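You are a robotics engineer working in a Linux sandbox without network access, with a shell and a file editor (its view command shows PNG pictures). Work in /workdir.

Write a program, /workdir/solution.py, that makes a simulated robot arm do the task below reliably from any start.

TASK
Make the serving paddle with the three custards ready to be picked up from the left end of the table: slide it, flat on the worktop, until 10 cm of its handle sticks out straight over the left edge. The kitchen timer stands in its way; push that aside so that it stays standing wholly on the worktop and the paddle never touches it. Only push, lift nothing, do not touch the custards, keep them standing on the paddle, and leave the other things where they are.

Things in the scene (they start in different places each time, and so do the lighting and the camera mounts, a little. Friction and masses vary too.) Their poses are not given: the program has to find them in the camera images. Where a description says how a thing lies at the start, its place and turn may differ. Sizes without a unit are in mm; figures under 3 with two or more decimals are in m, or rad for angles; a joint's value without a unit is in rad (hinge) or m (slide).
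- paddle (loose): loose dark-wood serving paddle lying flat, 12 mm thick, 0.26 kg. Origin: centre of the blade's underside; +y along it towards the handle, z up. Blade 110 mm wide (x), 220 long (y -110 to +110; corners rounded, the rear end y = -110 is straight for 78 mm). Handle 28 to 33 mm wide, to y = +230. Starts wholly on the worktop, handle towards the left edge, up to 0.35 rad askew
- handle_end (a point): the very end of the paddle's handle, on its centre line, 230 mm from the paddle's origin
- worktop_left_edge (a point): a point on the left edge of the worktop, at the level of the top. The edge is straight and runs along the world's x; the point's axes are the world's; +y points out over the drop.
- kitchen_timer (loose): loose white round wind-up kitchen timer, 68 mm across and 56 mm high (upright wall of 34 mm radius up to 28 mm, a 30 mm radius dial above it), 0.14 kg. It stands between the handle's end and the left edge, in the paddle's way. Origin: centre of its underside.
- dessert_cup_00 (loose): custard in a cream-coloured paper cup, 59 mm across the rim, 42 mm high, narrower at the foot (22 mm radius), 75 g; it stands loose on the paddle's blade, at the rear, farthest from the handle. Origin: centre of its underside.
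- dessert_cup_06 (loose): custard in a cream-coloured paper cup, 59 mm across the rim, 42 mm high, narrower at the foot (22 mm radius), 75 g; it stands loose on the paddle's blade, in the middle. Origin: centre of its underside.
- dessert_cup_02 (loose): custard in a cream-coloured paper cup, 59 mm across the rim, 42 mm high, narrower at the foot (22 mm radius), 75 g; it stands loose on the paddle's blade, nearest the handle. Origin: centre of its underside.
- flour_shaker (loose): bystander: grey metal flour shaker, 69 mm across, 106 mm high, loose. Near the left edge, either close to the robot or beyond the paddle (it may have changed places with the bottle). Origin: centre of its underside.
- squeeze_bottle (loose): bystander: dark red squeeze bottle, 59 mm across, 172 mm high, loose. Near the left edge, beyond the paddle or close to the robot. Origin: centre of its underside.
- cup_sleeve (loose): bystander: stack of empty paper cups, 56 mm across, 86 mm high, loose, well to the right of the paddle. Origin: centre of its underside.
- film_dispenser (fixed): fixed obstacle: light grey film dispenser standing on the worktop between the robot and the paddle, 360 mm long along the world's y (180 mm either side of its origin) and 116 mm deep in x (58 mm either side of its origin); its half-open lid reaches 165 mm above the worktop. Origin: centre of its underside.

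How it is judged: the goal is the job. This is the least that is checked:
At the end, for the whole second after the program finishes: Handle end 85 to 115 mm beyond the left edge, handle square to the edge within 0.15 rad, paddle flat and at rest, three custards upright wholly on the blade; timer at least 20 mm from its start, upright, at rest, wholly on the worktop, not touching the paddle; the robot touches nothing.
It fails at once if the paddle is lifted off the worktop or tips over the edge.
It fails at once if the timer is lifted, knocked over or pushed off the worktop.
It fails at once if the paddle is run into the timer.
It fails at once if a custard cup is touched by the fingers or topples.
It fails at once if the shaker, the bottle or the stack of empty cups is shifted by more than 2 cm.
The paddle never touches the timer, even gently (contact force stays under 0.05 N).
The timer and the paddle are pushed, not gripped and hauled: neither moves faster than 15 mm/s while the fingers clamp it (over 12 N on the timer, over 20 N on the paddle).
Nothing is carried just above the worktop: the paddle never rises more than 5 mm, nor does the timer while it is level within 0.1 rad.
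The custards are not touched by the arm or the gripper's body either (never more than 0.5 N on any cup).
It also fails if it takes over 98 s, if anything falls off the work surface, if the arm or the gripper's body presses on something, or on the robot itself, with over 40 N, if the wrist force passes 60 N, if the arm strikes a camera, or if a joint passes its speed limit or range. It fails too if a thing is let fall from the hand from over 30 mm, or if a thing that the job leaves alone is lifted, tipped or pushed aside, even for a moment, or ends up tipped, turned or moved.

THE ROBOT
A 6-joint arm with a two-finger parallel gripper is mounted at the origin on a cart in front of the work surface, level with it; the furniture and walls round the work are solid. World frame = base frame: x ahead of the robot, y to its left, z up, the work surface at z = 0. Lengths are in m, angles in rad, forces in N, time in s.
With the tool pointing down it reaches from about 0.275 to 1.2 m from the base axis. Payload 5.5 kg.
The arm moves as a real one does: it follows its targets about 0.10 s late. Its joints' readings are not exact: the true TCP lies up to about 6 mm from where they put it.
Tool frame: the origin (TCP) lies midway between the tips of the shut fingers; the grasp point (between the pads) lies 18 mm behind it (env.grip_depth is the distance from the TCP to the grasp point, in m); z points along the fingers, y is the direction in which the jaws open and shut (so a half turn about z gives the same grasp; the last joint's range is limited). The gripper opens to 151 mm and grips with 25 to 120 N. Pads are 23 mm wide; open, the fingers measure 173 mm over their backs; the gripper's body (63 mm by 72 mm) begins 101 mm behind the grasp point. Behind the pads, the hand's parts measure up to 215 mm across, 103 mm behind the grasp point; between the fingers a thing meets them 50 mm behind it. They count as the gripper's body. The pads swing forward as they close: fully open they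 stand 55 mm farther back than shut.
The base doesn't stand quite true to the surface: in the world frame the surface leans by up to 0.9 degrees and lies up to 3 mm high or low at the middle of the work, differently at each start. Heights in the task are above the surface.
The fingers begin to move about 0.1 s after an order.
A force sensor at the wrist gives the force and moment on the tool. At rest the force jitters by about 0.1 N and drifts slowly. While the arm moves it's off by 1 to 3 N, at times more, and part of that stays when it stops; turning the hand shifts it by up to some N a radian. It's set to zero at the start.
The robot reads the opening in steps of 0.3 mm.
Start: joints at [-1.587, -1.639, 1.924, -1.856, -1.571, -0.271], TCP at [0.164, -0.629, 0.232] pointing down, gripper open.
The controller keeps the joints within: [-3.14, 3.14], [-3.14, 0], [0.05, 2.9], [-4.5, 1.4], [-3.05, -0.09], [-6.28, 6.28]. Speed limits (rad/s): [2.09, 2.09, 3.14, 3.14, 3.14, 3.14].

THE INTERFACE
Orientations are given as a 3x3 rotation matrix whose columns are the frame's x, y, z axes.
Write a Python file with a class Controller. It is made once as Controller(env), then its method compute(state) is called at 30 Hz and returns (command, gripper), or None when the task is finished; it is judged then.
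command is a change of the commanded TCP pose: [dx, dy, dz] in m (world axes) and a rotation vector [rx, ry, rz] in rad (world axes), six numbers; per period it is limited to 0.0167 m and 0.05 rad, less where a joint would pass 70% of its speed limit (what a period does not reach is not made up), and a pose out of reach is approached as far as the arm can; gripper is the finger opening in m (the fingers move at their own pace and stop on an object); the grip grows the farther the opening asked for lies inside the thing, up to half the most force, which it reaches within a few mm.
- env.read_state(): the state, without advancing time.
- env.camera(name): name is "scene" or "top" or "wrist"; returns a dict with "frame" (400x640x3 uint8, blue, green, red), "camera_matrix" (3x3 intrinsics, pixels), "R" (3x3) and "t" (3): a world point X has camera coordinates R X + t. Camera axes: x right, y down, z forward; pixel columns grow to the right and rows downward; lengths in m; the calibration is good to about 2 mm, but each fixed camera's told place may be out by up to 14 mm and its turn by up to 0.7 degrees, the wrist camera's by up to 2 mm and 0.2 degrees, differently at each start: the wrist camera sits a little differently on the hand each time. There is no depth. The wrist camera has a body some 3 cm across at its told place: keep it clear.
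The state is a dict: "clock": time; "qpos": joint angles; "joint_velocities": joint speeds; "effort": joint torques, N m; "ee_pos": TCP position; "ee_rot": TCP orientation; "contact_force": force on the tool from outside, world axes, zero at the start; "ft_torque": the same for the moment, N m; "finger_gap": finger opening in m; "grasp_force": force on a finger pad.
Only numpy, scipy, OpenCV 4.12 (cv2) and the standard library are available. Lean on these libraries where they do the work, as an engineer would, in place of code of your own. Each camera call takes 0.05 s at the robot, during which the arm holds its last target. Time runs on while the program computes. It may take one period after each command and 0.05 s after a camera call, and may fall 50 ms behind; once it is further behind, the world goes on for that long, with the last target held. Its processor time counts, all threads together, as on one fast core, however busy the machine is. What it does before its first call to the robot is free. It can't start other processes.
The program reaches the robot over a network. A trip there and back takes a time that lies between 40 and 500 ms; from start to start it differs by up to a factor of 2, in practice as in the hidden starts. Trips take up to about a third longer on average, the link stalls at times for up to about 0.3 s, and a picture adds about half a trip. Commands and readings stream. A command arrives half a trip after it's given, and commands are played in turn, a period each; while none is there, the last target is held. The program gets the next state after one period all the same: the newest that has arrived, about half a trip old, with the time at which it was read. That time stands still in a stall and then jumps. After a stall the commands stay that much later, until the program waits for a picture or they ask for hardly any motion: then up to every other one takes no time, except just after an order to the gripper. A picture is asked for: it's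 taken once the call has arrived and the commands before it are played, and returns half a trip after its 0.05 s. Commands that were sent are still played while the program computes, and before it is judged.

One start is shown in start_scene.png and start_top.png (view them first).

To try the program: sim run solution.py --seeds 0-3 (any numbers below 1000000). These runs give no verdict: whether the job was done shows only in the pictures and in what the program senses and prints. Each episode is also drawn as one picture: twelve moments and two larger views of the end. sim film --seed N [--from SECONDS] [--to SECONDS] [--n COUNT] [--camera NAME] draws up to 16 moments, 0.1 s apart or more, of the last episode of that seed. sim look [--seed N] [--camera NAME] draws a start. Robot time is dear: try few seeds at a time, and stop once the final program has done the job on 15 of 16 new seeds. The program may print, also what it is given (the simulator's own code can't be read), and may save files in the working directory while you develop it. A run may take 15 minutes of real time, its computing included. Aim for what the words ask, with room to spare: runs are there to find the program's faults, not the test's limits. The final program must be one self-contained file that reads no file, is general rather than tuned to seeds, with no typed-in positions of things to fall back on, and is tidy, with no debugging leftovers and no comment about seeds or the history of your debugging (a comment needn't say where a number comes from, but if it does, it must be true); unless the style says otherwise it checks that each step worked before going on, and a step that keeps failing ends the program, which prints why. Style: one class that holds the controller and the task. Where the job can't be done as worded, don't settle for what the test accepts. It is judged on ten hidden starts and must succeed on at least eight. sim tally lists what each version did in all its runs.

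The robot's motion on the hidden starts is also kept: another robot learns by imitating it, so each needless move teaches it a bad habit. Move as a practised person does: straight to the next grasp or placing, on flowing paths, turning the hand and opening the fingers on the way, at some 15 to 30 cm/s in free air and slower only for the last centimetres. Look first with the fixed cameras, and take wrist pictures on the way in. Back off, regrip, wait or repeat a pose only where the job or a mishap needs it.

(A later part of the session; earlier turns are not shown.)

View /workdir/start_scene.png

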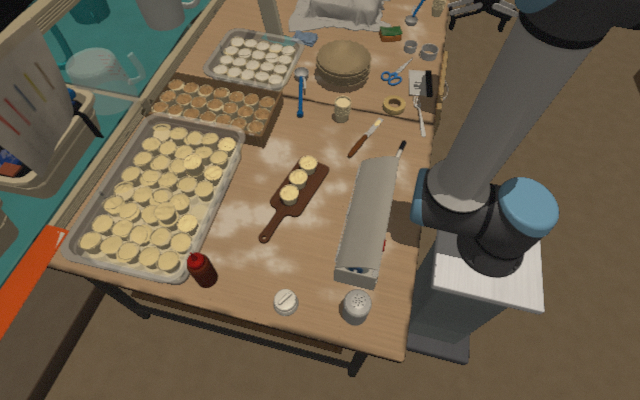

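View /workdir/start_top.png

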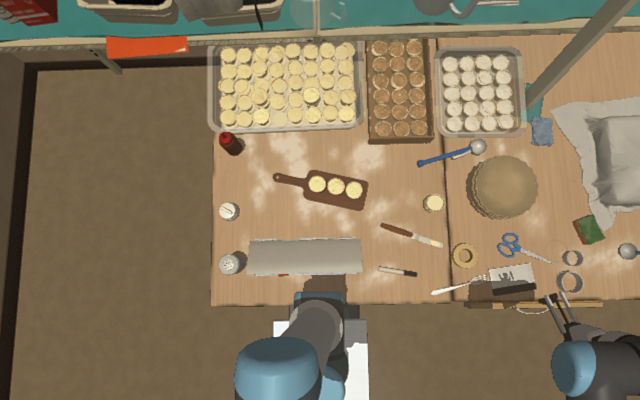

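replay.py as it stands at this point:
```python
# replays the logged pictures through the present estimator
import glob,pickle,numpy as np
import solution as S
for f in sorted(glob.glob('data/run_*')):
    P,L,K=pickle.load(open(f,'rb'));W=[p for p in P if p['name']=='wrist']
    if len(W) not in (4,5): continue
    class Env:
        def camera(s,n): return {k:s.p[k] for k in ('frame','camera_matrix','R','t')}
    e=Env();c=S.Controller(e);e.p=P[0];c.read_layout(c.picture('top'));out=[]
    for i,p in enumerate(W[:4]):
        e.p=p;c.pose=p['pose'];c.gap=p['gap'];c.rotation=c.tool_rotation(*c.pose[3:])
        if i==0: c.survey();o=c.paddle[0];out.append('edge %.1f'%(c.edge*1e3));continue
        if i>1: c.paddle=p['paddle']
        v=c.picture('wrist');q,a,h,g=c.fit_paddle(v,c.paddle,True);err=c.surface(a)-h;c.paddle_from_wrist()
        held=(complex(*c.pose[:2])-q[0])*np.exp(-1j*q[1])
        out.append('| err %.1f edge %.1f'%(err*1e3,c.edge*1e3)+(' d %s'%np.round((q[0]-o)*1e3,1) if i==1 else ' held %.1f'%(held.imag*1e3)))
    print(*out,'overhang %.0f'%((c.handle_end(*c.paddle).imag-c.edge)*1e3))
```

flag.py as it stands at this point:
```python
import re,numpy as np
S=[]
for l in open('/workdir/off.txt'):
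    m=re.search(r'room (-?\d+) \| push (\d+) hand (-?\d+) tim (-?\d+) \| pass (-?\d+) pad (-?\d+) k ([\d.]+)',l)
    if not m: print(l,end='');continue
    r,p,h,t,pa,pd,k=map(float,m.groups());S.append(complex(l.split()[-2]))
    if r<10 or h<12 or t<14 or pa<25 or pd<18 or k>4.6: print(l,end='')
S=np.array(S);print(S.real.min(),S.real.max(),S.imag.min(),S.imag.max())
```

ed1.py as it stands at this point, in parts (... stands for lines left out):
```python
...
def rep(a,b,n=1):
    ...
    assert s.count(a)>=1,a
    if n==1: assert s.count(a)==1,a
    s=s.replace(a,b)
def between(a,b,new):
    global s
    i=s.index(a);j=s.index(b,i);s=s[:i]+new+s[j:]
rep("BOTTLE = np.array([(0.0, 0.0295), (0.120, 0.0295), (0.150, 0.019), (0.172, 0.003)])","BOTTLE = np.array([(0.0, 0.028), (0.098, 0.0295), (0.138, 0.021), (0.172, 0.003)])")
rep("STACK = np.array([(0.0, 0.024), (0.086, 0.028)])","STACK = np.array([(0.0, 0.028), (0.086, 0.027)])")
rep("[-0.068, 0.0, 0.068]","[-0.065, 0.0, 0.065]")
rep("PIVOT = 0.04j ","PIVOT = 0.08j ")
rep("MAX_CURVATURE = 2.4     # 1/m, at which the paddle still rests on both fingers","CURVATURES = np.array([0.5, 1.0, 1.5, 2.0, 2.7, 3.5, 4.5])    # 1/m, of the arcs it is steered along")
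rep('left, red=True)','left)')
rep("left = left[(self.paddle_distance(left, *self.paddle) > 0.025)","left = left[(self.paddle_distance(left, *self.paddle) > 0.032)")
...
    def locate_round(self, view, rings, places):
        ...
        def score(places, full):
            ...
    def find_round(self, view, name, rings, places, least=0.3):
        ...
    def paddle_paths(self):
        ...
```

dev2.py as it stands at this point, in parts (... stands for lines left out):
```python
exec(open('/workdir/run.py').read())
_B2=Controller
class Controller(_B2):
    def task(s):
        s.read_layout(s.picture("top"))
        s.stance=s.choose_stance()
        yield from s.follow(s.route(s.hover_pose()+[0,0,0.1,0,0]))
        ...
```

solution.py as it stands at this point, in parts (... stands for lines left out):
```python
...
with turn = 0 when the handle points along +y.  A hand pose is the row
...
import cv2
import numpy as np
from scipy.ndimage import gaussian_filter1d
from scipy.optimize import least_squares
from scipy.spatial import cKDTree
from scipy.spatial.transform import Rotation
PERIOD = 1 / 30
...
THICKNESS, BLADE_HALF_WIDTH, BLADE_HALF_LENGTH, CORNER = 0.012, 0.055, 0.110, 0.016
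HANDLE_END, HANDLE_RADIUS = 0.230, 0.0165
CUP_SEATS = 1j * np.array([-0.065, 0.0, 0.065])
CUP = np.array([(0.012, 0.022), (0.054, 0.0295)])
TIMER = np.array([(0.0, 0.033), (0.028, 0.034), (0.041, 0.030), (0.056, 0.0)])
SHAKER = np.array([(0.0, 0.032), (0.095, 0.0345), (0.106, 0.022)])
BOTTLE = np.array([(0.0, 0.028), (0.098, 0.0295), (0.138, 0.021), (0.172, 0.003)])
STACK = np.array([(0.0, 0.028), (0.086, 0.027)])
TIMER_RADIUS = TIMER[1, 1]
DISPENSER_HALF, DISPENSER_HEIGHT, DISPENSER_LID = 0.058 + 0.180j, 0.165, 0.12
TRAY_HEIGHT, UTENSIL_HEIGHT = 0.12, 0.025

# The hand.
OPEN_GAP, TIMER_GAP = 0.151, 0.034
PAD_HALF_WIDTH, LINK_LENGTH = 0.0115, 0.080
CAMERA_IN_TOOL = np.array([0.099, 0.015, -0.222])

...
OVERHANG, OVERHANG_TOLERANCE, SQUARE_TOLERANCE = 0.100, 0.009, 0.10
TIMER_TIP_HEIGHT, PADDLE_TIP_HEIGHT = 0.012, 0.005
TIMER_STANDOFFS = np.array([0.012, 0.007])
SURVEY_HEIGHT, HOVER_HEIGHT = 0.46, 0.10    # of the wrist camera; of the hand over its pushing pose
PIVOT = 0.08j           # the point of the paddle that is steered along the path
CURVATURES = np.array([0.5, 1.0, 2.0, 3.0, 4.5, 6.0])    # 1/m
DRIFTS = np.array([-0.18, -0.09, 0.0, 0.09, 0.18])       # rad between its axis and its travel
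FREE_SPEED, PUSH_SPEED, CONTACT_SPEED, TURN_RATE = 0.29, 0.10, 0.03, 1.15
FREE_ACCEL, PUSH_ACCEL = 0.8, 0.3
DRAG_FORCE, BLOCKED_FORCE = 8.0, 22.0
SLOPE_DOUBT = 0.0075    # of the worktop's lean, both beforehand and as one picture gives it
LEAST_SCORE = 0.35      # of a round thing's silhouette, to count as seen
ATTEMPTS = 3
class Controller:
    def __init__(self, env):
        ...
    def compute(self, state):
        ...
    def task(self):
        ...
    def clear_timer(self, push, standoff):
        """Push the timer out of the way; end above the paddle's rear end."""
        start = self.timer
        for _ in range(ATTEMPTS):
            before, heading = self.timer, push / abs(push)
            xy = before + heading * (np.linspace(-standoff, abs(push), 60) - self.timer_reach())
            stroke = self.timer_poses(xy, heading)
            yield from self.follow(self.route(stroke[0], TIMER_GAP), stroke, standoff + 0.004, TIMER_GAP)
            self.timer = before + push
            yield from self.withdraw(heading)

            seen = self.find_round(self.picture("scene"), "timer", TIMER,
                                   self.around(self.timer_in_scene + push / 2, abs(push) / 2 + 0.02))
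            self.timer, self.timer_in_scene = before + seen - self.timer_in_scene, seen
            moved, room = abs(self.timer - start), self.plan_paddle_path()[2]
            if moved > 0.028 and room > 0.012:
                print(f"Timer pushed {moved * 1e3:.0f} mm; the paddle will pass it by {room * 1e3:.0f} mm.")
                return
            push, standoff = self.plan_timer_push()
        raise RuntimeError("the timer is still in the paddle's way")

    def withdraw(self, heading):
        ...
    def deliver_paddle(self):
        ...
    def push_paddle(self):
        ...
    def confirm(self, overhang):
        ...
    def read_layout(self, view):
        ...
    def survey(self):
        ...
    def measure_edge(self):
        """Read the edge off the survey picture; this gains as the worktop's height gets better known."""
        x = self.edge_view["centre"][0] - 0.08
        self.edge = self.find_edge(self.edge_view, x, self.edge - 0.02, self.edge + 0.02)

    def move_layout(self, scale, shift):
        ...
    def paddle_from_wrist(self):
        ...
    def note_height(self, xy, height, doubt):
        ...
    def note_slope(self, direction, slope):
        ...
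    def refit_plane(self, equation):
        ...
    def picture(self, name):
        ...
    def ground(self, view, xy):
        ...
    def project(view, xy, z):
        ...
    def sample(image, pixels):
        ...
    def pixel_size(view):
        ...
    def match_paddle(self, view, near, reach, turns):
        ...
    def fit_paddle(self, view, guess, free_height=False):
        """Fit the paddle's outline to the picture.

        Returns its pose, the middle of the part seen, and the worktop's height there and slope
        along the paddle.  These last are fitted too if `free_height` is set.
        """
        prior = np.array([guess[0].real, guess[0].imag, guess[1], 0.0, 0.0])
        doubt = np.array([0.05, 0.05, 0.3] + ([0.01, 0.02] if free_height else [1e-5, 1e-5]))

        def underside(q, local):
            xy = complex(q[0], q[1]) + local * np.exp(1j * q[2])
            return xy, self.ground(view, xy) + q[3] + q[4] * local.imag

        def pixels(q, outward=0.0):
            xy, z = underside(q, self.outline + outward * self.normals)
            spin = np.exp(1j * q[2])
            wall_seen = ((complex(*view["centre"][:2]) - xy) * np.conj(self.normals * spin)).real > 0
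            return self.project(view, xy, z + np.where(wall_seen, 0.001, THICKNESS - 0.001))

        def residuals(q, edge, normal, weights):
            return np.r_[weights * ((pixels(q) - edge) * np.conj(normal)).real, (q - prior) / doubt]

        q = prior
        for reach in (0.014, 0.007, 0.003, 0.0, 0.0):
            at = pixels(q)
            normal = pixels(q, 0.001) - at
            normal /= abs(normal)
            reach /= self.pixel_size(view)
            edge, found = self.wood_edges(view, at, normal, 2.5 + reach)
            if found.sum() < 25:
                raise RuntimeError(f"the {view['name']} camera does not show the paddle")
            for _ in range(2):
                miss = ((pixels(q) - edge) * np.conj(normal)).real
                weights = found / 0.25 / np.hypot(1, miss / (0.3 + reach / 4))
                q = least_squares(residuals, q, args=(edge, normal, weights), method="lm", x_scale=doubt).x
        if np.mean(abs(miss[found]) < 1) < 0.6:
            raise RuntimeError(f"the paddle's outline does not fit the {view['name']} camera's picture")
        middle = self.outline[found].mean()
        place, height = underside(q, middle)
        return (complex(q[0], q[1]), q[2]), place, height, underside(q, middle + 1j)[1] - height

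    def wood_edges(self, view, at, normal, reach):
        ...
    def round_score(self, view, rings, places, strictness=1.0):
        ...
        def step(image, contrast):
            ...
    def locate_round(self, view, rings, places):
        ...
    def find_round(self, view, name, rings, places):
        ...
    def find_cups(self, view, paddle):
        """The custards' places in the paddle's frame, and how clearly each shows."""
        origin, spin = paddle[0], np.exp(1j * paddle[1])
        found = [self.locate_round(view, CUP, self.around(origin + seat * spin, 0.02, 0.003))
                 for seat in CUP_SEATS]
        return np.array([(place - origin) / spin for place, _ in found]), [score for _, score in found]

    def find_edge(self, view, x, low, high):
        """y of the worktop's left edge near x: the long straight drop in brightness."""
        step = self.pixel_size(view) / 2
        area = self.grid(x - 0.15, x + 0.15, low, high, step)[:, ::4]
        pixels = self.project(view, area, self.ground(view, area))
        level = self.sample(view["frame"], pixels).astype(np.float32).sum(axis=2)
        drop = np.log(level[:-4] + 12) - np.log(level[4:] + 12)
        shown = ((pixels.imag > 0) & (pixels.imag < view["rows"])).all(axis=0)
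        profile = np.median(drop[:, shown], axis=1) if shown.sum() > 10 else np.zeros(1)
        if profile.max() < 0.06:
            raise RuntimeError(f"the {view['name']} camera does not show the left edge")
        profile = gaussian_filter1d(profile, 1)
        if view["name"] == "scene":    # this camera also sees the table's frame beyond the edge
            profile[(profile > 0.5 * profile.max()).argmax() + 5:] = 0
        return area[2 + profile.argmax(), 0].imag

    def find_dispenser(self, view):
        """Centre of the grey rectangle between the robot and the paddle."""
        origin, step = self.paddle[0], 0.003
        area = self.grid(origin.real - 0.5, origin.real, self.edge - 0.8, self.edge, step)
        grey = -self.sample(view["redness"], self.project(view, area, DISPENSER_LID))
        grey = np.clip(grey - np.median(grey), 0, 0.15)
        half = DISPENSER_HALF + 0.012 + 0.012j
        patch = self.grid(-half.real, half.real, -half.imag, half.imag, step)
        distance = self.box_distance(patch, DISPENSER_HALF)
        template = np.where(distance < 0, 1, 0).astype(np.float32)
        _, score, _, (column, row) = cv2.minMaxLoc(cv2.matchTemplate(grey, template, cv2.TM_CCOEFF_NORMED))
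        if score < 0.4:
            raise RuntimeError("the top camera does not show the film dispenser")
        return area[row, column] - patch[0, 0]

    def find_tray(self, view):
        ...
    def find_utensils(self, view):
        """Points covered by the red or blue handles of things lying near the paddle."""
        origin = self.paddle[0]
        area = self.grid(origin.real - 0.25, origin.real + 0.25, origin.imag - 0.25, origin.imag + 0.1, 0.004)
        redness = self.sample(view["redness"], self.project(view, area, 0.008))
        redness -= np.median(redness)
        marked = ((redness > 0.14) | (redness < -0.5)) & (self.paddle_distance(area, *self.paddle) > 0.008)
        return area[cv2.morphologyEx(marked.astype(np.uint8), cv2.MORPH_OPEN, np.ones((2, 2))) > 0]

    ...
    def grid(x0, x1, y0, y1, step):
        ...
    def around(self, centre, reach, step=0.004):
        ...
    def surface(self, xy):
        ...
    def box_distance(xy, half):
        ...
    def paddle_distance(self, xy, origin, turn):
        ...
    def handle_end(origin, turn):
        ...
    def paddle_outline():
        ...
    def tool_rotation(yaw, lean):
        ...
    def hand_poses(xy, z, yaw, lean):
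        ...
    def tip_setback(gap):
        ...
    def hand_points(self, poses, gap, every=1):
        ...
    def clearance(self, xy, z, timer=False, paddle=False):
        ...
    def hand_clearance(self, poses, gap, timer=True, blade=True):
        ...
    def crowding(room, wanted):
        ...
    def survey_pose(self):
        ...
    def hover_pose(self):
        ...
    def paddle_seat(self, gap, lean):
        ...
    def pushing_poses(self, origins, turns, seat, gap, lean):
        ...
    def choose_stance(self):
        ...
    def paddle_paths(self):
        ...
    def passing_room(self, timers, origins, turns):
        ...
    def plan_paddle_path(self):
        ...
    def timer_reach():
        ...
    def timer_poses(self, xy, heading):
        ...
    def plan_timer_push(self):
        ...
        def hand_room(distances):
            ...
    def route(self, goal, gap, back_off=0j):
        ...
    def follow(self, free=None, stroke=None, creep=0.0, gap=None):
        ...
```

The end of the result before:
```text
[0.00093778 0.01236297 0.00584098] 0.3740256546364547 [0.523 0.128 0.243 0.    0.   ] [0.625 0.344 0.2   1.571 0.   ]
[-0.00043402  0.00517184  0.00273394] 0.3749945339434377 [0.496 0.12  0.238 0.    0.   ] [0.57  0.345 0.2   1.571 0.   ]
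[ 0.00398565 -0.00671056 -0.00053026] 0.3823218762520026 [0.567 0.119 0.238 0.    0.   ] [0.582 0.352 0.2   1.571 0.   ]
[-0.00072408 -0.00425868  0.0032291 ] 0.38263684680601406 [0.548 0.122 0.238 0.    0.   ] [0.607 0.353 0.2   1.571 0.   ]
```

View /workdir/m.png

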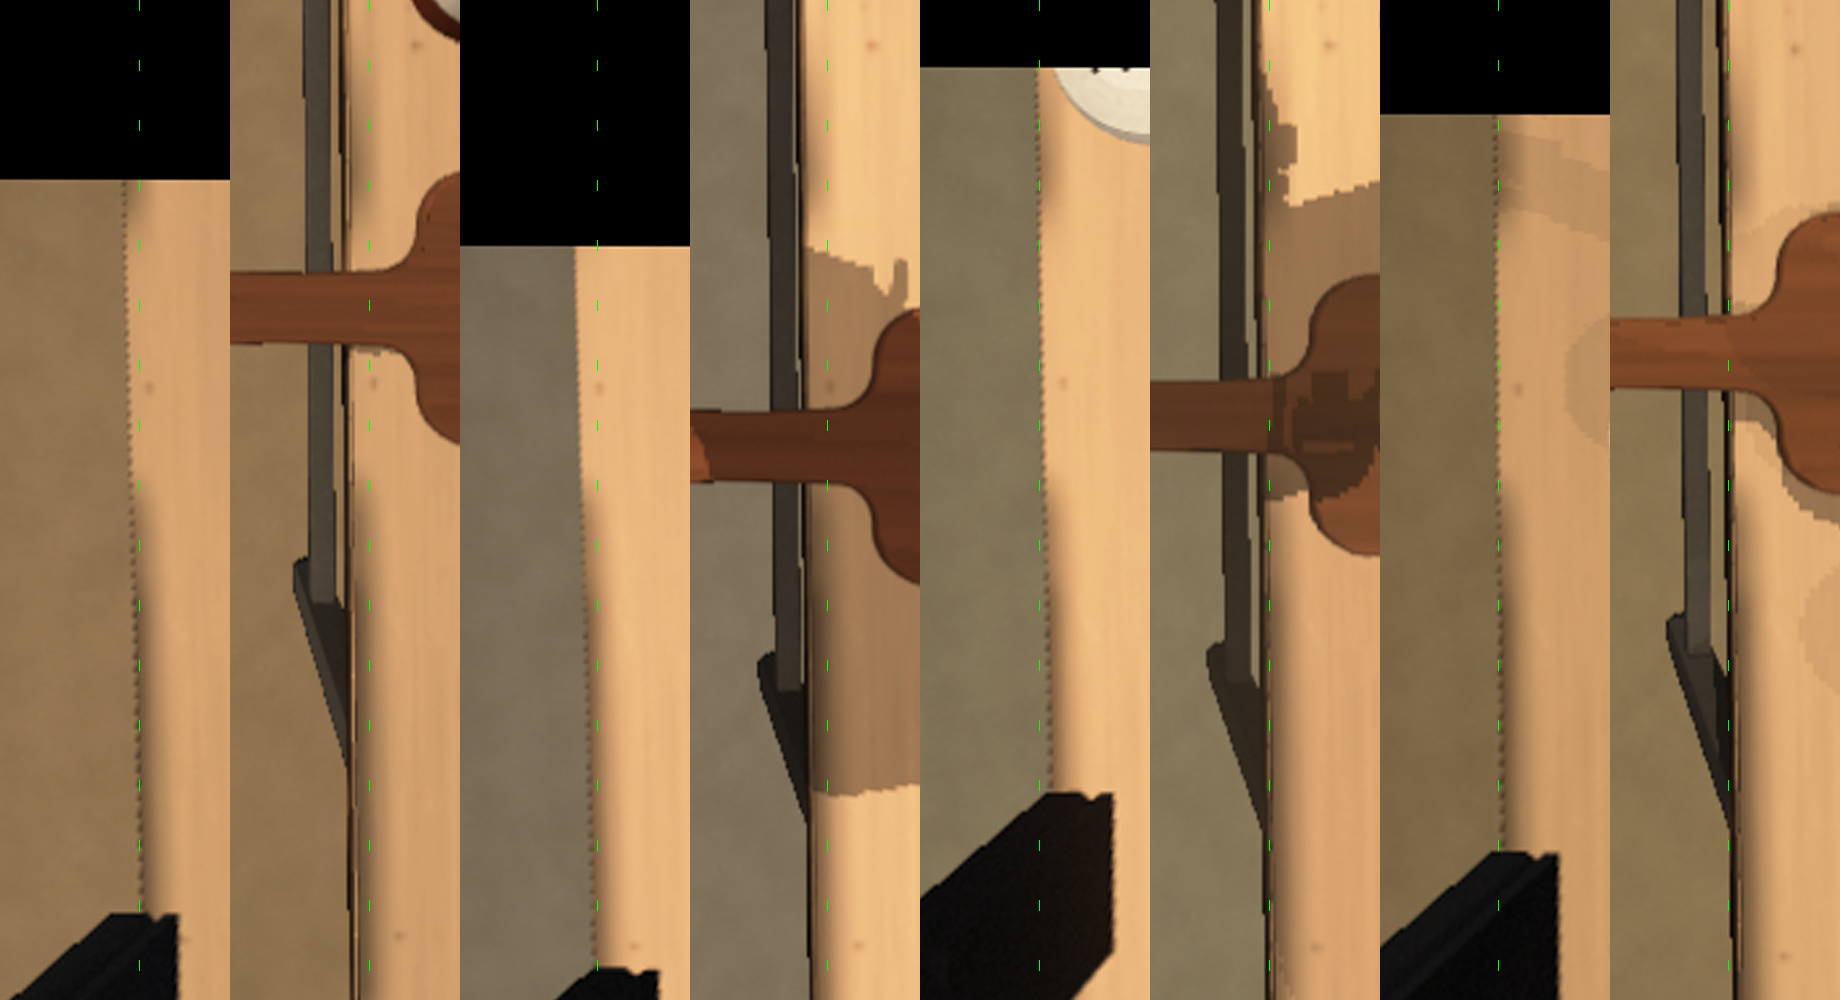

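```bash
cd /workdir; cat > ed7.py <<'E'
exec(open('ed1.py').read().split('rep("BOTTLE')[0])
between("    def find_edge","    def find_dispenser",'''    def find_edge(self, view, x, low, high):
        """y of the worktop's left edge at x: the long, straight, sharp drop in brightness."""
        area = self.grid(x - 0.2, x + 0.2, low, high, self.pixel_size(view) / 2)[:, ::6]
        pixels = self.project(view, area, self.ground(view, area))
        area = area[:, ((pixels.imag > 0) & (pixels.imag < view["rows"])).all(axis=0)]
        profiles = [np.zeros(1)]
        if area.shape[1] > 10:
            profiles = []
            for slant in np.linspace(-0.03, 0.03, 7):
                line = area + 1j * slant * (area.real - x)
                level = self.sample(view["brightness"], self.project(view, line, self.ground(view, line)))
                profiles.append(np.sqrt(np.mean(np.clip(level[:-4] - level[4:], 0, 0.6) ** 2, axis=1)))
        profile = max(profiles, key=np.max)
        if profile.max() < 0.08:
            raise RuntimeError(f"the {view['name']} camera does not show the left edge")
        if view["name"] == "scene":    # this camera also sees the table's frame beyond the edge
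            profile[(profile > 0.6 * profile.max()).argmax() + 5:] = 0
        return area[2 + gaussian_filter1d(profile, 1).argmax(), 0].imag

''')
rep('''        x = self.edge_view["centre"][0] - 0.08
        self.edge = self.find_edge(self.edge_view, x, self.edge - 0.02, self.edge + 0.02)
''','''        self.edge = self.find_edge(self.edge_view, self.paddle[0].real, self.edge - 0.02, self.edge + 0.02)
''')
open('solution.py','w').write(s)
E
python3 ed7.py; python3 replay.py; OMP_NUM_THREADS=1 python3 off.py 0 120 > off.txt; grep -o ' e[0-9]*' off.txt | sort | uniq -c; grep FAIL off.txt
```

```text
edge 382.1 | err -0.7 edge 381.7 d (-5.1-2.9j) | err 0.3 edge 380.6 held -122.7 | err -0.5 edge 380.2 held -130.2 overhang 103
edge 380.4 | err -1.8 edge 379.3 d (-4.2+2.4j) | err -0.2 edge 380.8 held -123.5 | err 0.8 edge 381.0 held -130.8 overhang 99
edge 386.4 | err 0.6 edge 384.1 d (-5.6-2.9j) | err 0.4 edge 383.7 held -123.2 | err -0.9 edge 381.4 held -130.7 overhang 100
edge 381.8 | err 1.5 edge 381.4 d (-6.5-0.3j) | err 0.5 edge 382.2 held -124.9 | err -1.0 edge 381.8 held -129.7 overhang 93
edge 382.0 | err -2.0 edge 381.0 d (-2.7-0.6j) | err 1.1 edge 381.8 held -121.9 | err -2.0 edge 381.4 held -132.0 overhang 89
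edge 377.9 | err -1.9 edge 378.1 d (-3.3+1.2j) | err 1.1 edge 378.3 held -122.2 | err -0.2 edge 377.9 held -130.6 overhang 101
edge 379.7 | err 0.2 edge 377.4 d (-7.1+2.2j) | err 1.2 edge 378.9 held -123.7 | err 2.1 edge 379.1 held -130.9 overhang 99
edge 376.2 | err 0.7 edge 377.0 d (-10.4-0.8j) | err 3.1 edge 381.7 held -126.5 | err -0.2 edge 381.3 held -125.0 overhang 83
edge 382.5 | err -2.7 edge 380.8 d (-3-0.5j) | err 1.0 edge 381.6 held -122.2 | err -1.8 edge 381.1 held -132.0 overhang 95
edge 382.3 | err -0.2 edge 381.6 d (-5.2-0.4j) | err -0.3 edge 382.1 held -123.4 | err -0.4 edge 382.6 held -132.5 overhang 94
edge 375.9 | err 0.2 edge 378.9 d (-10.7-0.5j) | err 2.6 edge 381.8 held -126.9 | err -0.6 edge 381.1 held -132.4 overhang 105
edge 380.4 | err -2.2 edge 380.9 d (-8.8-1.6j) | err 1.5 edge 383.2 held -125.7 | err -0.8 edge 383.1 held -134.6 overhang 101
      1  e383
      1  e384
      2  e387
      1  e388
      2  e389
      9  e390
     12  e391
     17  e392
     29  e393
     19  e394
     12  e395
      6  e396
      4  e397
      1  e398
      3  e399
      1  e404
```

```bash
cd /workdir; cat > ed8.py <<'E'
exec(open('ed1.py').read().split('rep("BOTTLE')[0])
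rep('''            seen = self.find_round(self.picture("scene"), "timer", TIMER,
                                   self.around(self.timer_in_scene + push / 2, abs(push) / 2 + 0.02))
''','''            track = self.timer_in_scene + heading * self.grid(-0.01, abs(push) + 0.02, -0.044, 0.044, 0.004)
            seen = self.find_round(self.picture("scene"), "timer", TIMER, track.ravel())
''')
rep("(0.014, 0.007, 0.003, 0.0, 0.0)","(0.020, 0.009, 0.003, 0.0, 0.0)")
rep("TRAY_HEIGHT, UTENSIL_HEIGHT = 0.12, 0.025","TRAY_HEIGHT, UTENSIL_HEIGHT = 0.12, 0.04")
rep("self.project(view, area, 0.008))","self.project(view, area, UTENSIL_HEIGHT / 2))")
open('solution.py','w').write(s)
E
python3 ed8.py; python3 replay.py | cut -c1-150; OMP_NUM_THREADS=1 python3 off.py 0 120 > off.txt; python3 flag.py | cut -c1-150; python3 mkdev.py truth
cat > dev3.py <<'E'
exec(open('/workdir/run.py').read())
_B3=Controller
class Controller(_B3):
    n=0;m=0;k=0
    def plan_timer_push(s):
        p,so=super().plan_timer_push();s.n+=1
        return (p/abs(p)*0.015 if s.n==1 else p),so      # first push far too short
    def paddle_from_wrist(s):
        super().paddle_from_wrist();s.m+=1
        if s.m==2: s.paddle=(s.paddle[0],s.paddle[1]+0.07)   # looks like a slip
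    def plan_paddle_path(s):
        o,t,r=super().plan_paddle_path()
        if s.m>=3 and not s.k and abs(o[-1]-o[0])<0.22: s.k=1;return o[:-8],t[:-8],r   # stops short
        return o,t,r
E
sim run dev3.py --seeds 2 | grep -v drawn; cat solution.py
```

```text
edge 382.1 | err -0.7 edge 381.7 d (-5.1-2.9j) | err 0.3 edge 380.6 held -122.7 | err -0.5 edge 380.2 held -130.2 overhang 103
edge 380.4 | err -1.8 edge 379.3 d (-4.2+2.4j) | err -0.2 edge 380.8 held -123.5 | err 0.8 edge 381.0 held -130.8 overhang 99
edge 386.4 | err 0.6 edge 384.1 d (-5.6-2.9j) | err 0.4 edge 383.7 held -123.2 | err -0.9 edge 381.4 held -130.7 overhang 100
edge 381.8 | err 1.5 edge 382.0 d (-6.5-0.3j) | err 0.5 edge 382.2 held -124.9 | err -0.9 edge 381.8 held -129.7 overhang 93
edge 382.0 | err -2.0 edge 381.0 d (-2.7-0.6j) | err 1.0 edge 381.8 held -121.9 | err -2.0 edge 381.4 held -132.0 overhang 89
edge 377.9 | err -1.9 edge 378.1 d (-3.3+1.2j) | err 1.1 edge 378.3 held -122.2 | err -0.2 edge 377.9 held -130.6 overhang 101
edge 379.8 | err 0.2 edge 376.8 d (-7.1+2.2j) | err 1.2 edge 379.0 held -123.7 | err 2.1 edge 379.2 held -130.9 overhang 99
edge 376.2 | err 0.7 edge 377.0 d (-10.4-0.7j) | err 3.2 edge 381.1 held -126.5 | err -0.2 edge 381.3 held -125.0 overhang 83
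edge 383.1 | err -2.6 edge 380.8 d (-3-0.5j) | err 1.0 edge 381.5 held -122.2 | err -1.7 edge 381.1 held -132.0 overhang 95
edge 382.3 | err -0.2 edge 381.6 d (-5.2-0.4j) | err -0.3 edge 382.1 held -123.4 | err -0.4 edge 382.6 held -132.5 overhang 94
edge 376.0 | err 0.3 edge 378.9 d (-10.7-0.5j) | err 2.5 edge 381.8 held -126.9 | err -0.5 edge 381.1 held -132.4 overhang 105
edge 380.4 | err -2.2 edge 380.9 d (-8.8-1.6j) | err 1.4 edge 383.2 held -125.7 | err -0.8 edge 383.1 held -134.6 overhang 101
3 t 0.16 0.07 0.02 e393 t810 d364,58 st [0.032 0.3   0.    0.005] room 6 | push 98 hand 23 tim 38 | pass 39 pad 27 k 0.5 dr 0.00 0.012 (0.56-0.38j) 0.
4 t 0.12 0.06 0.03 e394 t812 d363,56 st [0.06  0.    0.    0.009] room 20 | push 47 hand 76 tim 26 | pass 46 pad 30 k 4.7 dr 0.00 0.012 (0.53-0.41j) 0
12 t 0.11 0.05 0.03 e395 t810 d361,57 st [0.06  0.    0.    0.009] room 21 | push 135 hand 7 tim 49 | pass 37 pad 23 k 3.1 dr 0.00 0.007 (0.55-0.36j) 
36 t 0.15 0.06 0.04 e393 t810 d358,58 st [0.06  0.    0.    0.009] room 19 | push 48 hand 9 tim 25 | pass 93 pad 24 k 1.0 dr 0.09 0.012 (0.52-0.38j) 0
46 t 0.16 0.05 0.01 e395 t808 d365,57 st [0.046 0.3   0.014 0.005] room 6 | push 110 hand 29 tim 38 | pass 40 pad 17 k 0.5 dr 0.00 0.012 (0.56-0.41j) 
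55 t 0.13 0.06 0.03 e394 t810 d361,56 st [0.084 0.    0.    0.005] room 8 | push 47 hand 61 tim 22 | pass 51 pad 27 k 1.0 dr -0.00 0.012 (0.57-0.38j) 
63 t 0.10 0.08 0.04 e387 t808 d362,58 st [0.06  0.    0.    0.009] room 21 | push 122 hand 28 tim 37 | pass 34 pad 25 k 4.7 dr 0.09 0.012 (0.62-0.35j)
70 t 0.11 0.08 0.04 e390 t811 d356,58 st [0.06  0.    0.    0.009] room 22 | push 47 hand 16 tim 32 | pass 33 pad 17 k 2.0 dr -0.09 0.012 (0.57-0.41j)
72 t 0.10 0.07 0.03 e392 t813 d361,57 st [0.06  0.    0.    0.009] room 20 | push 148 hand 38 tim 37 | pass 33 pad 23 k 4.7 dr 0.00 0.012 (0.53-0.41j)
84 t 0.09 0.04 0.02 e390 t811 d362,55 st [0.06  0.    0.    0.009] room 22 | push 73 hand 11 tim 28 | pass 27 pad 57 k 3.2 dr 0.09 0.012 (0.55-0.36j) 
92 t 0.14 0.08 0.01 e393 t809 d363,58 st [0.032 0.06  0.01  0.009] room 11 | push 73 hand 43 tim 38 | pass 36 pad 10 k 1.0 dr 0.00 0.012 (0.54-0.41j) 
96 t 0.10 0.05 0.03 e396 t810 d364,55 st [0.06  0.    0.    0.009] room 21 | push 198 hand 11 tim 20 | pass 39 pad 22 k 0.4 dr 0.00 0.012 (0.59-0.42j)
101 t 0.13 0.03 0.01 e392 t812 d360,57 st [0.032 0.24  0.01  0.005] room 5 | push 97 hand 6 tim 22 | pass 36 pad 19 k 0.5 dr -0.00 0.012 (0.57-0.4j) 0
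110 t 0.09 0.05 0.03 e384 t810 d367,64 st [0.06  0.    0.    0.009] room 22 | push 48 hand 4 tim 20 | pass 38 pad 47 k 0.1 dr -0.00 0.012 (0.63-0.38j)
0.48 0.63 -0.46 -0.35
seed 2: ran (30.52 s, 0.17 s of it while the program computed)
  peaks (forces smoothed over 0.04 s; joint_speed as a share of its limit): {'wrist_N': 3.89, 'joint_speed': 0.51}
  printed:
      t=4.1 o=(0.593,-0.068) turn -0.276 | vs guess (2.1,-1.1) 0.016 | h 5.0 (pred 0.0) slope 0.0311 | held (-60.9,197.1) twist -1.295 edge 0.3837
      stance [0.06 +0.j    0.   +0.j    0.   -0.122j 0.009+0.j   ] push (-0.015+0j) 0.012 timer (0.587+0.234j) edge 0.3813
    Timer pushed 90 mm; the paddle will pass it by 40 mm.
      timer miss (-73.5+14.8j)
      t=14.8 o=(0.591,-0.067) turn -0.273 | vs guess (-3.1,-1.2) 0.000 | h 0.7 (pred 3.0) slope 0.0048 | held (2.6,-128.5) twist -0.000 edge 0.3813
      t=18.4 o=(0.625,0.068) turn 0.000 | vs guess (0.2,-0.2) 0.000 | h 2.2 (pred 1.4) slope 0.0080 | held (-0.2,-121.3) twist -0.000 edge 0.3811
    The paddle has slipped on the fingers; setting them again.
      t=19.5 o=(0.624,0.069) turn 0.000 | vs guess (-0.5,0.5) -0.070 | h 2.2 (pred 2.1) slope 0.0033 | held (9.6,-130.7) twist 0.070 edge 0.3810
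      t=24.0 o=(0.625,0.227) turn -0.001 | vs guess (0.3,0.2) -0.001 | h 4.0 (pred 2.9) slope 0.0079 | held (-0.1,-130.7) twist 0.001 edge 0.3809
      t=26.9 o=(0.625,0.250) turn -0.002 | vs guess (0.2,0.1) -0.002 | h 4.2 (pred 3.4) slope 0.0108 | held (0.0,-130.6) twist 0.002 edge 0.3802
    Handle 100 mm over the edge (scene camera: 102 mm), -0.002 rad from square.
    Done.
      TRUTH overhang 98.1 turn -0.000
1 run
"""Push the kitchen timer aside, then slide the serving paddle to the left edge.

Both things are pushed with the two fingers held apart: the timer sits in the
notch between them, and the paddle's rear end rests on both, so that it follows
the hand along a gentle curve.  The top camera gives the layout; the wrist camera
gives exact places and the worktop's height.

Points in the plane are complex numbers x + iy.  A paddle pose is (origin, turn),
with turn = 0 when the handle points along +y.  A hand pose is the row
[x, y, z, yaw, lean]: yaw is the heading of the tool's x axis (the camera's side),
and lean tips the top of the hand towards that side.
"""
import cv2
import numpy as np
from scipy.ndimage import gaussian_filter1d
from scipy.optimize import least_squares
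from scipy.spatial import cKDTree
from scipy.spatial.transform import Rotation

PERIOD = 1 / 30

# Things.  Round ones are given as (height, radius) rings.
THICKNESS, BLADE_HALF_WIDTH, BLADE_HALF_LENGTH, CORNER = 0.012, 0.055, 0.110, 0.016
HANDLE_END, HANDLE_RADIUS = 0.230, 0.0165
CUP_SEATS = 1j * np.array([-0.065, 0.0, 0.065])
CUP = np.array([(0.012, 0.022), (0.054, 0.0295)])
TIMER = np.array([(0.0, 0.033), (0.028, 0.034), (0.041, 0.030), (0.056, 0.0)])
SHAKER = np.array([(0.0, 0.032), (0.095, 0.0345), (0.106, 0.022)])
BOTTLE = np.array([(0.0, 0.028), (0.098, 0.0295), (0.138, 0.021), (0.172, 0.003)])
STACK = np.array([(0.0, 0.028), (0.086, 0.027)])
TIMER_RADIUS = TIMER[1, 1]
DISPENSER_HALF, DISPENSER_HEIGHT, DISPENSER_LID = 0.058 + 0.180j, 0.165, 0.12
TRAY_HEIGHT, UTENSIL_HEIGHT = 0.12, 0.04

# The hand.
OPEN_GAP, TIMER_GAP = 0.151, 0.034
PAD_HALF_WIDTH, LINK_LENGTH = 0.0115, 0.080
CAMERA_IN_TOOL = np.array([0.099, 0.015, -0.222])

# The job.
OVERHANG, OVERHANG_TOLERANCE, SQUARE_TOLERANCE = 0.100, 0.009, 0.10
TIMER_TIP_HEIGHT, PADDLE_TIP_HEIGHT = 0.012, 0.005
TIMER_STANDOFFS = np.array([0.012, 0.007])
SURVEY_HEIGHT, HOVER_HEIGHT = 0.46, 0.10    # of the wrist camera; of the hand over its pushing pose
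PIVOT = 0.08j           # the point of the paddle that is steered along the path
CURVATURES = np.array([0.5, 1.0, 2.0, 3.0, 4.5, 6.0])    # 1/m
DRIFTS = np.array([-0.18, -0.09, 0.0, 0.09, 0.18])       # rad between its axis and its travel
FREE_SPEED, PUSH_SPEED, CONTACT_SPEED, TURN_RATE = 0.29, 0.10, 0.03, 1.15
FREE_ACCEL, PUSH_ACCEL = 0.8, 0.3
DRAG_FORCE, BLOCKED_FORCE = 8.0, 22.0
SLOPE_DOUBT = 0.0075    # of the worktop's lean, both beforehand and as one picture gives it
LEAST_SCORE = 0.35      # of a round thing's silhouette, to count as seen
ATTEMPTS = 3


class Controller:
    def __init__(self, env):
        self.env = env
        self.state = None
        self.pose = None                    # commanded hand pose
        self.rotation = None                # commanded tool orientation
        self.gap = OPEN_GAP
        self.plane = np.zeros(3)            # the worktop's height is plane . [x, y, 1]
        self.plane_equations = []           # what is known of it, each row scaled by its doubt
        self.edge_view = None               # the wrist picture that shows the left edge
        self.outline, self.normals = self.paddle_outline()
        self.paddle = self.cups = self.timer = self.edge = None
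        self.bystanders = self.dispenser = self.tray_x = self.utensils = None
        self.timer_in_scene = None          # the timer's place as the scene camera has it
        self.stance = None                  # how the fingers stand behind the paddle
        self.steps = self.task()

    def compute(self, state):
        self.state = state
        if self.pose is None:
            self.rotation = np.array(state["ee_rot"])
            yaw = np.arctan2(self.rotation[1, 0], self.rotation[0, 0])
            self.pose = np.r_[state["ee_pos"], yaw, 0.0]
        try:
            pose = next(self.steps, None)
        except RuntimeError as reason:
            print(f"Stopped: {reason}")
            return None
        if pose is None:
            return None
        rotation = self.tool_rotation(pose[3], pose[4])
        turn = Rotation.from_matrix(rotation @ self.rotation.T).as_rotvec()
        command = np.r_[pose[:3] - self.pose[:3], turn]
        self.pose, self.rotation = pose, rotation
        return command, self.gap

    # ------------------------------------------------------------------ the task

    def task(self):
        self.read_layout(self.picture("top"))
        self.timer_in_scene = self.find_round(self.picture("scene"), "timer", TIMER, self.around(self.timer, 0.052))
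        self.stance = self.choose_stance()
        push, standoff = self.plan_timer_push()
        yield from self.follow(np.array([self.pose, self.survey_pose()]))
        self.survey()
        yield from self.clear_timer(push, standoff)
        yield from self.deliver_paddle()

    def clear_timer(self, push, standoff):
        """Push the timer out of the way; end above the paddle's rear end."""
        start = self.timer
        for _ in range(ATTEMPTS):
            before, heading = self.timer, push / abs(push)
            xy = before + heading * (np.linspace(-standoff, abs(push), 60) - self.timer_reach())
            stroke = self.timer_poses(xy, heading)
            yield from self.follow(self.route(stroke[0], TIMER_GAP), stroke, standoff + 0.004, TIMER_GAP)
            self.timer = before + push
            yield from self.withdraw(heading)

            track = self.timer_in_scene + heading * self.grid(-0.01, abs(push) + 0.02, -0.044, 0.044, 0.004)
            seen = self.find_round(self.picture("scene"), "timer", TIMER, track.ravel())
            self.timer, self.timer_in_scene = before + seen - self.timer_in_scene, seen
            moved, room = abs(self.timer - start), self.plan_paddle_path()[2]
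            if moved > 0.028 and room > 0.012:
                print(f"Timer pushed {moved * 1e3:.0f} mm; the paddle will pass it by {room * 1e3:.0f} mm.")
                return
            push, standoff = self.plan_timer_push()
        raise RuntimeError("the timer is still in the paddle's way")

    def withdraw(self, heading):
        """Leave a thing that was pushed along `heading`, for the hover behind the paddle."""
        gap = self.stance[0]
        yield from self.follow(self.route(self.hover_pose(), gap, back_off=-heading), gap=gap)

    def deliver_paddle(self):
        """From above the paddle's rear end, push until the handle sticks out as asked."""
        surveyed = self.paddle[0]
        self.paddle_from_wrist()
        self.move_layout(1, self.paddle[0] - surveyed)    # the arm's small errors change with its pose
        self.measure_edge()
        for _ in range(ATTEMPTS):
            if abs(self.env.read_state()["finger_gap"] - self.gap) > 0.004:
                raise RuntimeError("the fingers did not reach their opening")
            yield from self.push_paddle()
            yield from self.withdraw(1j * np.exp(1j * self.paddle[1]))
            self.paddle_from_wrist()
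            overhang = self.handle_end(*self.paddle).imag - self.edge
            if overhang > OVERHANG - OVERHANG_TOLERANCE:
                self.confirm(overhang)
                return
        raise RuntimeError("the paddle does not follow the fingers")

    def push_paddle(self):
        """One push.  A long one has a look half-way, and ends there if the paddle has slipped."""
        gap, lean, seat, standoff = self.stance
        origins, turns, _ = self.plan_paddle_path()
        long_way = abs(origins[-1] - origins[0]) > 0.22
        if long_way:
            half = int(0.45 * len(origins))
            origins, turns = origins[:half], turns[:half]
        entry = self.pushing_poses(*self.paddle, seat - 1j * standoff, gap, lean)
        stroke = np.r_[[entry], self.pushing_poses(origins, turns, seat, gap, lean)]
        yield from self.follow(self.route(entry, gap), stroke, standoff + 0.003)
        self.paddle = origins[-1], turns[-1]
        if not long_way:
            return

        self.paddle_from_wrist()
        origin, turn = self.paddle
        held = (complex(*self.pose[:2]) - origin) * np.exp(-1j * turn)
        twist = self.pose[3] - np.pi / 2 - turn
        if abs(held - seat) > 0.012 or abs(twist) > 0.06:
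            print("The paddle has slipped on the fingers; setting them again.")
            return
        held = complex(held.real, seat.imag)    # along the paddle, the contact is surer than the picture
        origin = complex(*self.pose[:2]) - held * np.exp(1j * turn)
        self.paddle = origin, turn
        origins, turns, _ = self.plan_paddle_path()
        stroke = self.pushing_poses(origins, turns, held, gap, lean)
        stroke[:, 3] += twist
        stroke[:, 2] += (self.pose[2] - stroke[0, 2]) * np.exp(-abs(origins - origin) / 0.02)
        yield from self.follow(stroke=stroke)
        self.paddle = origins[-1], turns[-1]

    def confirm(self, overhang):
        """Check the result, with the scene camera as a second witness."""
        view = self.picture("scene")
        origin, turn = self.paddle
        seen = self.fit_paddle(view, self.match_paddle(view, origin, 0.06 + 0.06j, [turn]))[0]
        end = self.handle_end(*seen)
        witness = end.imag - self.find_edge(view, end.real, self.edge - 0.05, self.edge + 0.05)
        cups, scores = self.find_cups(view, seen)
        print(f"Handle {overhang * 1e3:.0f} mm over the edge (scene camera: {witness * 1e3:.0f} mm), "
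              f"{turn:+.3f} rad from square.")
        if max(abs(overhang - OVERHANG), abs(witness - OVERHANG)) > 0.015 or abs(turn) > SQUARE_TOLERANCE:
            raise RuntimeError("the paddle does not lie as asked")
        if min(scores) < LEAST_SCORE or max(self.paddle_distance(cups, 0j, 0.0)) > -CUP[0, 1]:
            raise RuntimeError("the three custards are not seen standing on the blade")
        timer = self.find_round(view, "timer", TIMER, self.around(self.timer_in_scene, 0.02))
< truncated lines 239-604 >
...MERA_IN_TOOL * [1, -1, -1] + 0.02 * np.r_[np.eye(3)[:2], -np.eye(3)]
        ahead, across, up = np.concatenate(
            [quarter * [i, j, 1] for i in (1, -1) for j in (1, -1)] + [camera]).T
        x, y, z, yaw, lean = np.moveaxis(poses[..., None], -2, 0)
        place = x + 1j * y
        xy = place + (ahead * np.cos(lean) + up * np.sin(lean) + 1j * across) * np.exp(1j * yaw)
        return xy, z - self.surface(place) + up * np.cos(lean) - ahead * np.sin(lean)

    def clearance(self, xy, z, timer=False, paddle=False):
        """Distance of points from the fixtures and bystanders, and from timer and paddle if asked."""
        posts = self.bystanders + ([(self.timer, TIMER)] if timer else [])
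        room = np.minimum(
            np.maximum(self.box_distance(xy - self.dispenser, DISPENSER_HALF), z - DISPENSER_HEIGHT),
            np.maximum(self.tray_x - xy.real, z - TRAY_HEIGHT))
        if paddle:
            origin, turn = self.paddle
            posts = posts + [(origin + cup * np.exp(1j * turn), CUP) for cup in self.cups]
        for centre, rings in posts:
            room = np.minimum(room, np.maximum(abs(xy - centre) - rings[:, 1].max(), z - rings[-1, 0]))
        low = np.broadcast_to(z, xy.shape) < UTENSIL_HEIGHT
        if len(self.utensils) and low.any():
            tree = cKDTree(np.c_[self.utensils.real, self.utensils.imag])
            near = tree.query(np.c_[xy[low].real, xy[low].imag], distance_upper_bound=0.04)[0]
            room[low] = np.minimum(room[low], near)
        return room

    def hand_clearance(self, poses, gap, timer=True, blade=True):
        """Least distance of the hand from things in each pose; timer and blade can be left out."""
        xy, z = self.hand_points(poses, gap)
        room = self.clearance(xy, z, timer, paddle=True)
        if blade:
            room = np.minimum(room, np.maximum(self.paddle_distance(xy, *self.paddle), z - THICKNESS))
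        return room.min(axis=-1)

    # ------------------------------------------------------------------ planning

    @staticmethod
    def crowding(room, wanted):
        """Cost of having less room than wanted."""
        return (np.maximum(wanted - room, 0) / wanted) ** 2

    def survey_pose(self):
        """A pose on the way to the timer from which the wrist camera sees paddle, timer and edge."""
        origin, turn = self.paddle
        xs = np.r_[(origin + self.outline * np.exp(1j * turn)).real, self.timer.real + np.array([-0.045, 0.045])]
        # Past the open fingers it sees from 0.5 of its height behind it to 0.12 of its height ahead.
        height = max(SURVEY_HEIGHT, (np.ptp(xs) + 0.04) / 0.62)
        camera = complex((xs.min() + xs.max()) / 2 + 0.19 * height, max(self.edge - 0.26, origin.imag + 0.1))
        return self.hand_poses(camera - complex(*CAMERA_IN_TOOL[:2]).conjugate(), height + CAMERA_IN_TOOL[2], 0, 0)

    def hover_pose(self):
        gap, lean, seat, standoff = self.stance
        pose = self.pushing_poses(*self.paddle, seat - 1j * standoff, gap, lean)
        return pose + [0, 0, HOVER_HEIGHT, 0, 0]

    def paddle_seat(self, gap, lean):
        """The TCP's place in the paddle's frame when the pads rest on its rear end."""
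        return -1j * (BLADE_HALF_LENGTH + PAD_HALF_WIDTH * np.cos(lean) + self.tip_setback(gap) * np.sin(lean)
                      + (THICKNESS - PADDLE_TIP_HEIGHT) * np.tan(lean))

    def pushing_poses(self, origins, turns, seat, gap, lean):
        xy = origins + seat * np.exp(1j * turns)
        z = PADDLE_TIP_HEIGHT + PAD_HALF_WIDTH * np.sin(lean) - self.tip_setback(gap) * np.cos(lean)
        return self.hand_poses(xy, self.surface(xy) + z, np.pi / 2 + turns, lean)

    def choose_stance(self):
        """Opening, lean, seat and standoff behind the paddle.

        Wide, centred and upright is best; something standing close behind may call for another.
        """
        grips = [(0.060, 0.0), (0.072, 0.0), (0.084, 0.0), (0.046, 0.0), (0.032, 0.0)]
        grips += [(gap, side * shift) for gap, shift in ((0.046, 0.008), (0.046, 0.014), (0.032, 0.010))
                  for side in (1, -1)]
        lean, standoff = (a.ravel() for a in np.meshgrid(np.arange(0, 0.43, 0.06), [0.009, 0.005]))
        options = []
        for gap, shift in grips:
            seat = self.paddle_seat(gap, lean) + shift
            poses = self.pushing_poses(*self.paddle, np.array([seat, seat - 1j * standoff]), gap, lean)
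            room = self.hand_clearance(poses, gap, blade=False).min(axis=0)
            cost = (8 * self.crowding(room, 0.013) + lean - 100 * standoff
                    + 20 * abs(gap - 0.060) + 40 * abs(shift))
            i = cost.argmin()
            options.append((cost[i], room[i], (gap, lean[i], seat[i], standoff[i])))
        _, room, stance = min(options, key=lambda option: option[0])
        if room < 0.002:
            raise RuntimeError("there is no room for the fingers behind the paddle")
        return stance

    def paddle_paths(self):
        """Curves that bring the paddle square to the edge: origins, turns, and a cost for each.

        Each is an arc from the present turn to a slant, a straight run, and an arc back to
        square, with a little sideways drift where that helps.
        """
        origin, turn = self.paddle
        gap, lean, seat, _ = self.stance
        pivot = origin + PIVOT * np.exp(1j * turn)
        goal = self.edge + OVERHANG
        way = max(goal - HANDLE_END + PIVOT.imag - pivot.imag, 0.002)
        curvature, slant, share, drift = (a.ravel() for a in np.meshgrid(
            CURVATURES, np.r_[turn, 0.08 * np.arange(-5, 6)], [0, 1], DRIFTS))
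        first, second = abs(slant - turn) / curvature, abs(slant) / curvature
        spare = way - 0.025 - first - second
        # Turning and drifting move the push off centre; it has to stay between the fingers.
        support = min(gap / 2 + 0.011, BLADE_HALF_WIDTH - CORNER) - abs(seat.real)
        strain = (0.003 * curvature + abs(seat.imag * drift)) / support
        keep = (spare > 0) & (strain < 0.8) & ((share == 0) | (slant != 0))
        if not keep.any():
            keep = (slant == 0) & (share == 0) & (drift == 0) & (curvature == curvature[strain < 0.8].max())
        curvature, slant, drift, first, second, run = (
            a[keep, None] for a in (curvature, slant, drift, first, second, share * np.maximum(spare, 0)))
        length = np.full_like(slant, way)
        for _ in range(3):
            s = length * np.linspace(0, 1, 61)
            turns = (turn + np.sign(slant - turn) * curvature * np.minimum(s, first)
                     - np.sign(slant) * curvature * np.clip(s - first - run, 0, second))
            turns = gaussian_filter1d(turns, 1.5, axis=1, mode="nearest")
            turns += (turn - turns[:, :1]) * np.exp(-s / 0.01)
            strides = 1j * np.exp(1j * (drift + (turns[:, 1:] + turns[:, :-1]) / 2)) * np.diff(s)
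            origins = pivot + np.c_[0 * length, strides.cumsum(axis=1)] - PIVOT * np.exp(1j * turns)
            length = np.maximum(length + goal - self.handle_end(origins, turns)[:, -1:].imag, 0.002)

        cost = 0.8 * abs(np.diff(turns)).sum(axis=1) + 1.5 * strain[keep] ** 2
        rim = origins[:, ::4, None] + self.outline[::6] * np.exp(1j * turns[:, ::4, None])
        hand = self.pushing_poses(origins[:, ::8], turns[:, ::8], seat, gap, lean)
        for room in (self.clearance(rim, 0.0), self.clearance(*self.hand_points(hand, gap, every=3))):
            crowding = self.crowding(room.min(axis=2), 0.025)
            cost += 4 * (crowding.max(axis=1) + crowding.mean(axis=1))
        return origins, turns, cost

    def passing_room(self, timers, origins, turns):
        """Least gap between a timer and the paddle or the fingers: one row a timer, one column a path."""
        local = (timers[:, None, None] - origins) * np.exp(-1j * turns)
        fingers = self.box_distance(local - self.stance[2], complex(self.stance[0] / 2 + 0.03, 0.025))
        return np.minimum(self.paddle_distance(local, 0j, 0.0), fingers).min(axis=2) - TIMER_RADIUS

    def plan_paddle_path(self):
        """The best curve from the paddle's present pose, and its room to the timer."""
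        origins, turns, cost = self.paddle_paths()
        room = self.passing_room(np.array([self.timer]), origins, turns)[0]
        best = (cost + 6 * self.crowding(room, 0.030)).argmin()
        return origins[best], turns[best], room[best]

    @staticmethod
    def timer_reach():
        """Distance from the TCP to the timer's centre when it sits between the pads' edges."""
        return PAD_HALF_WIDTH + np.sqrt(TIMER_RADIUS ** 2 - (TIMER_GAP / 2) ** 2)

    def timer_poses(self, xy, heading):
        """Of the two hand turns that push this way, the one nearer to that for the paddle is used."""
        yaw = (np.angle(heading) + np.pi / 4) % np.pi - np.pi / 4
        return self.hand_poses(xy, self.surface(xy) + TIMER_TIP_HEIGHT - self.tip_setback(TIMER_GAP), yaw, 0.0)

    def plan_timer_push(self):
        """A short, safe, straight push that leaves the paddle a good way out; and the standoff for it."""
        headings = np.exp(2j * np.pi * np.arange(48) / 48)[:, None]
        along = np.arange(0.01, 0.21, 0.0125)
        timers = self.timer + headings * along

        def hand_room(distances):
            poses = self.timer_poses(self.timer + headings * (distances - self.timer_reach()), headings)
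            return self.hand_clearance(poses, TIMER_GAP, timer=False)

        entry = hand_room(-TIMER_STANDOFFS)
        close = (entry[:, :1] < 0.013) & (entry[:, 1:] > entry[:, :1] + 0.002)
        hand = np.minimum(np.where(close, entry[:, 1:], entry[:, :1]), np.minimum.accumulate(hand_room(along), axis=1))
        room = np.minimum.reduce([self.clearance(timers, 0.0), self.paddle_distance(timers, *self.paddle),
                                  self.edge - timers.imag]) - TIMER_RADIUS
        least_room = np.minimum.accumulate(room, axis=1)
        cost = (3 * along + 0.2 * close + 6 * self.crowding(hand, 0.022)
                + 4 * self.crowding(least_room, 0.020) + 1.5 * self.crowding(room, 0.040))
        usable = (along > 0.04) & (hand > 0.003) & (least_room > 0.004)
        if not usable.any():
            raise RuntimeError("there is no room to push the timer")
        origins, turns, path_cost = self.paddle_paths()
        good = np.argsort(path_cost)[:100]
        passing = self.passing_room(timers[usable], origins[good, ::5], turns[good, ::5])
        total = path_cost[good] + 6 * self.crowding(passing, 0.036) + 0.3 * self.crowding(passing, 0.15)
        i, j = np.argwhere(usable)[(cost[usable] + total.min(axis=1)).argmin()]
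        return timers[i, j] - self.timer, TIMER_STANDOFFS[int(close[i, 0])]

    # ------------------------------------------------------------------ moving

    def route(self, goal, gap, back_off=0j):
        """The lowest smooth curve to the goal that keeps the hand clear of everything.

        It leaves backwards and upwards after a push, and comes down from above.
        """
        start = self.pose
        u = np.linspace(0, 1, 81)[:, None]
        weights = np.hstack([c * u ** k * (1 - u) ** (6 - k) for k, c in enumerate((1, 6, 15, 20, 15, 6, 1))])
        away = 0.012 * np.array([back_off.real, back_off.imag, 0, 0, 0])
        goal_room = self.hand_clearance(goal, gap)
        options = []
        for apex in np.arange(0.03, 0.36, 0.04):
            top = max(apex, min(start[2], goal[2]))
            rise, fall = start + away, goal.copy()
            rise[2], fall[2] = max(top, start[2]), max(top, goal[2])
            if not back_off:
                rise += 0.3 * (fall - rise)
            lead = start + away + [0, 0, 0.004, 0, 0] if back_off else (start + rise) / 2
            late = fall + 0.5 * (goal - fall)
            path = weights @ np.array([start, lead, rise, (rise + fall) / 2, fall, late, goal])
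            some = path[2::2]
            from_ends = np.minimum(np.linalg.norm(some[:, :3] - start[:3], axis=1) * 0.2 if back_off else 1,
                                   np.linalg.norm(some[:, :3] - goal[:3], axis=1) * 0.1 + goal_room)
            room = self.hand_clearance(some, gap)
            room[:16] = self.hand_clearance(some[:16], self.gap)    # the fingers change on the way
            shortfall = (np.minimum(from_ends, 0.03) - room).max()
            options.append((apex + 20 * max(shortfall - 0.004, 0), path))
            if shortfall < 0.004:
                break
        return min(options, key=lambda option: option[0])[1]

    def follow(self, free=None, stroke=None, creep=0.0, gap=None):
        """Move along a path in free air and then a pushing stroke, whose first `creep` metres are slow.

        The fingers go to `gap` on the way: at once if they close, half-way if they open.
        """
        parts = [part for part in (free, stroke) if part is not None]
        path = np.concatenate(parts)
        moves = np.diff(path, axis=0)
        lengths = np.maximum(np.linalg.norm(moves[:, :3], axis=1),
                             np.linalg.norm(moves[:, 3:], axis=1) * FREE_SPEED / TURN_RATE)
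        knots = np.r_[0, np.cumsum(lengths)]
        s = np.linspace(0, knots[-1], int(knots[-1] / 0.001) + 3)
        stroke_start = 0.0 if free is None else knots[len(free) - 1]
        speed, accel = np.full_like(s, FREE_SPEED), np.full_like(s, FREE_ACCEL)
        if stroke is not None:
            pushing = s >= stroke_start
            speed[pushing], accel[pushing] = PUSH_SPEED, PUSH_ACCEL
            speed[(s > stroke_start - 0.008) & (s < stroke_start + creep)] = CONTACT_SPEED
        speed[[0, -1]] = 0
        for i in range(1, len(s)):
            speed[i] = min(speed[i], np.sqrt(speed[i - 1] ** 2 + 2 * accel[i] * s[1]))
        for i in range(len(s) - 2, -1, -1):
            speed[i] = min(speed[i], np.sqrt(speed[i + 1] ** 2 + 2 * accel[i] * s[1]))
        times = np.r_[0, np.cumsum(2 * s[1] / (speed[1:] + speed[:-1]))]
        progress = np.interp(np.arange(-2 * PERIOD, times[-1] + 3 * PERIOD, PERIOD), times, s)
        poses = np.stack([np.interp(progress, knots, column) for column in path.T], axis=1)
        poses = gaussian_filter1d(poses, 1.2, axis=0, mode="nearest", radius=2)

        rest_force, lift = np.array(self.state["contact_force"]), 0.0
        for pose, done in zip(poses[1:], progress[1:]):
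            if gap is not None and (gap < self.gap or done > knots[len(free) - 1] / 2):
                self.gap = gap
            force = self.state["contact_force"] - rest_force
            if np.linalg.norm(force[:2]) > BLOCKED_FORCE + max(force[2], 0) or force[2] > 2 * BLOCKED_FORCE:
                raise RuntimeError("the hand is blocked")
            if stroke is not None and done > stroke_start - 0.005 and force[2] > DRAG_FORCE:
                lift = min(lift + 0.0002, 0.003)    # the tips are dragging on the worktop
            yield pose + [0, 0, lift, 0, 0]
```

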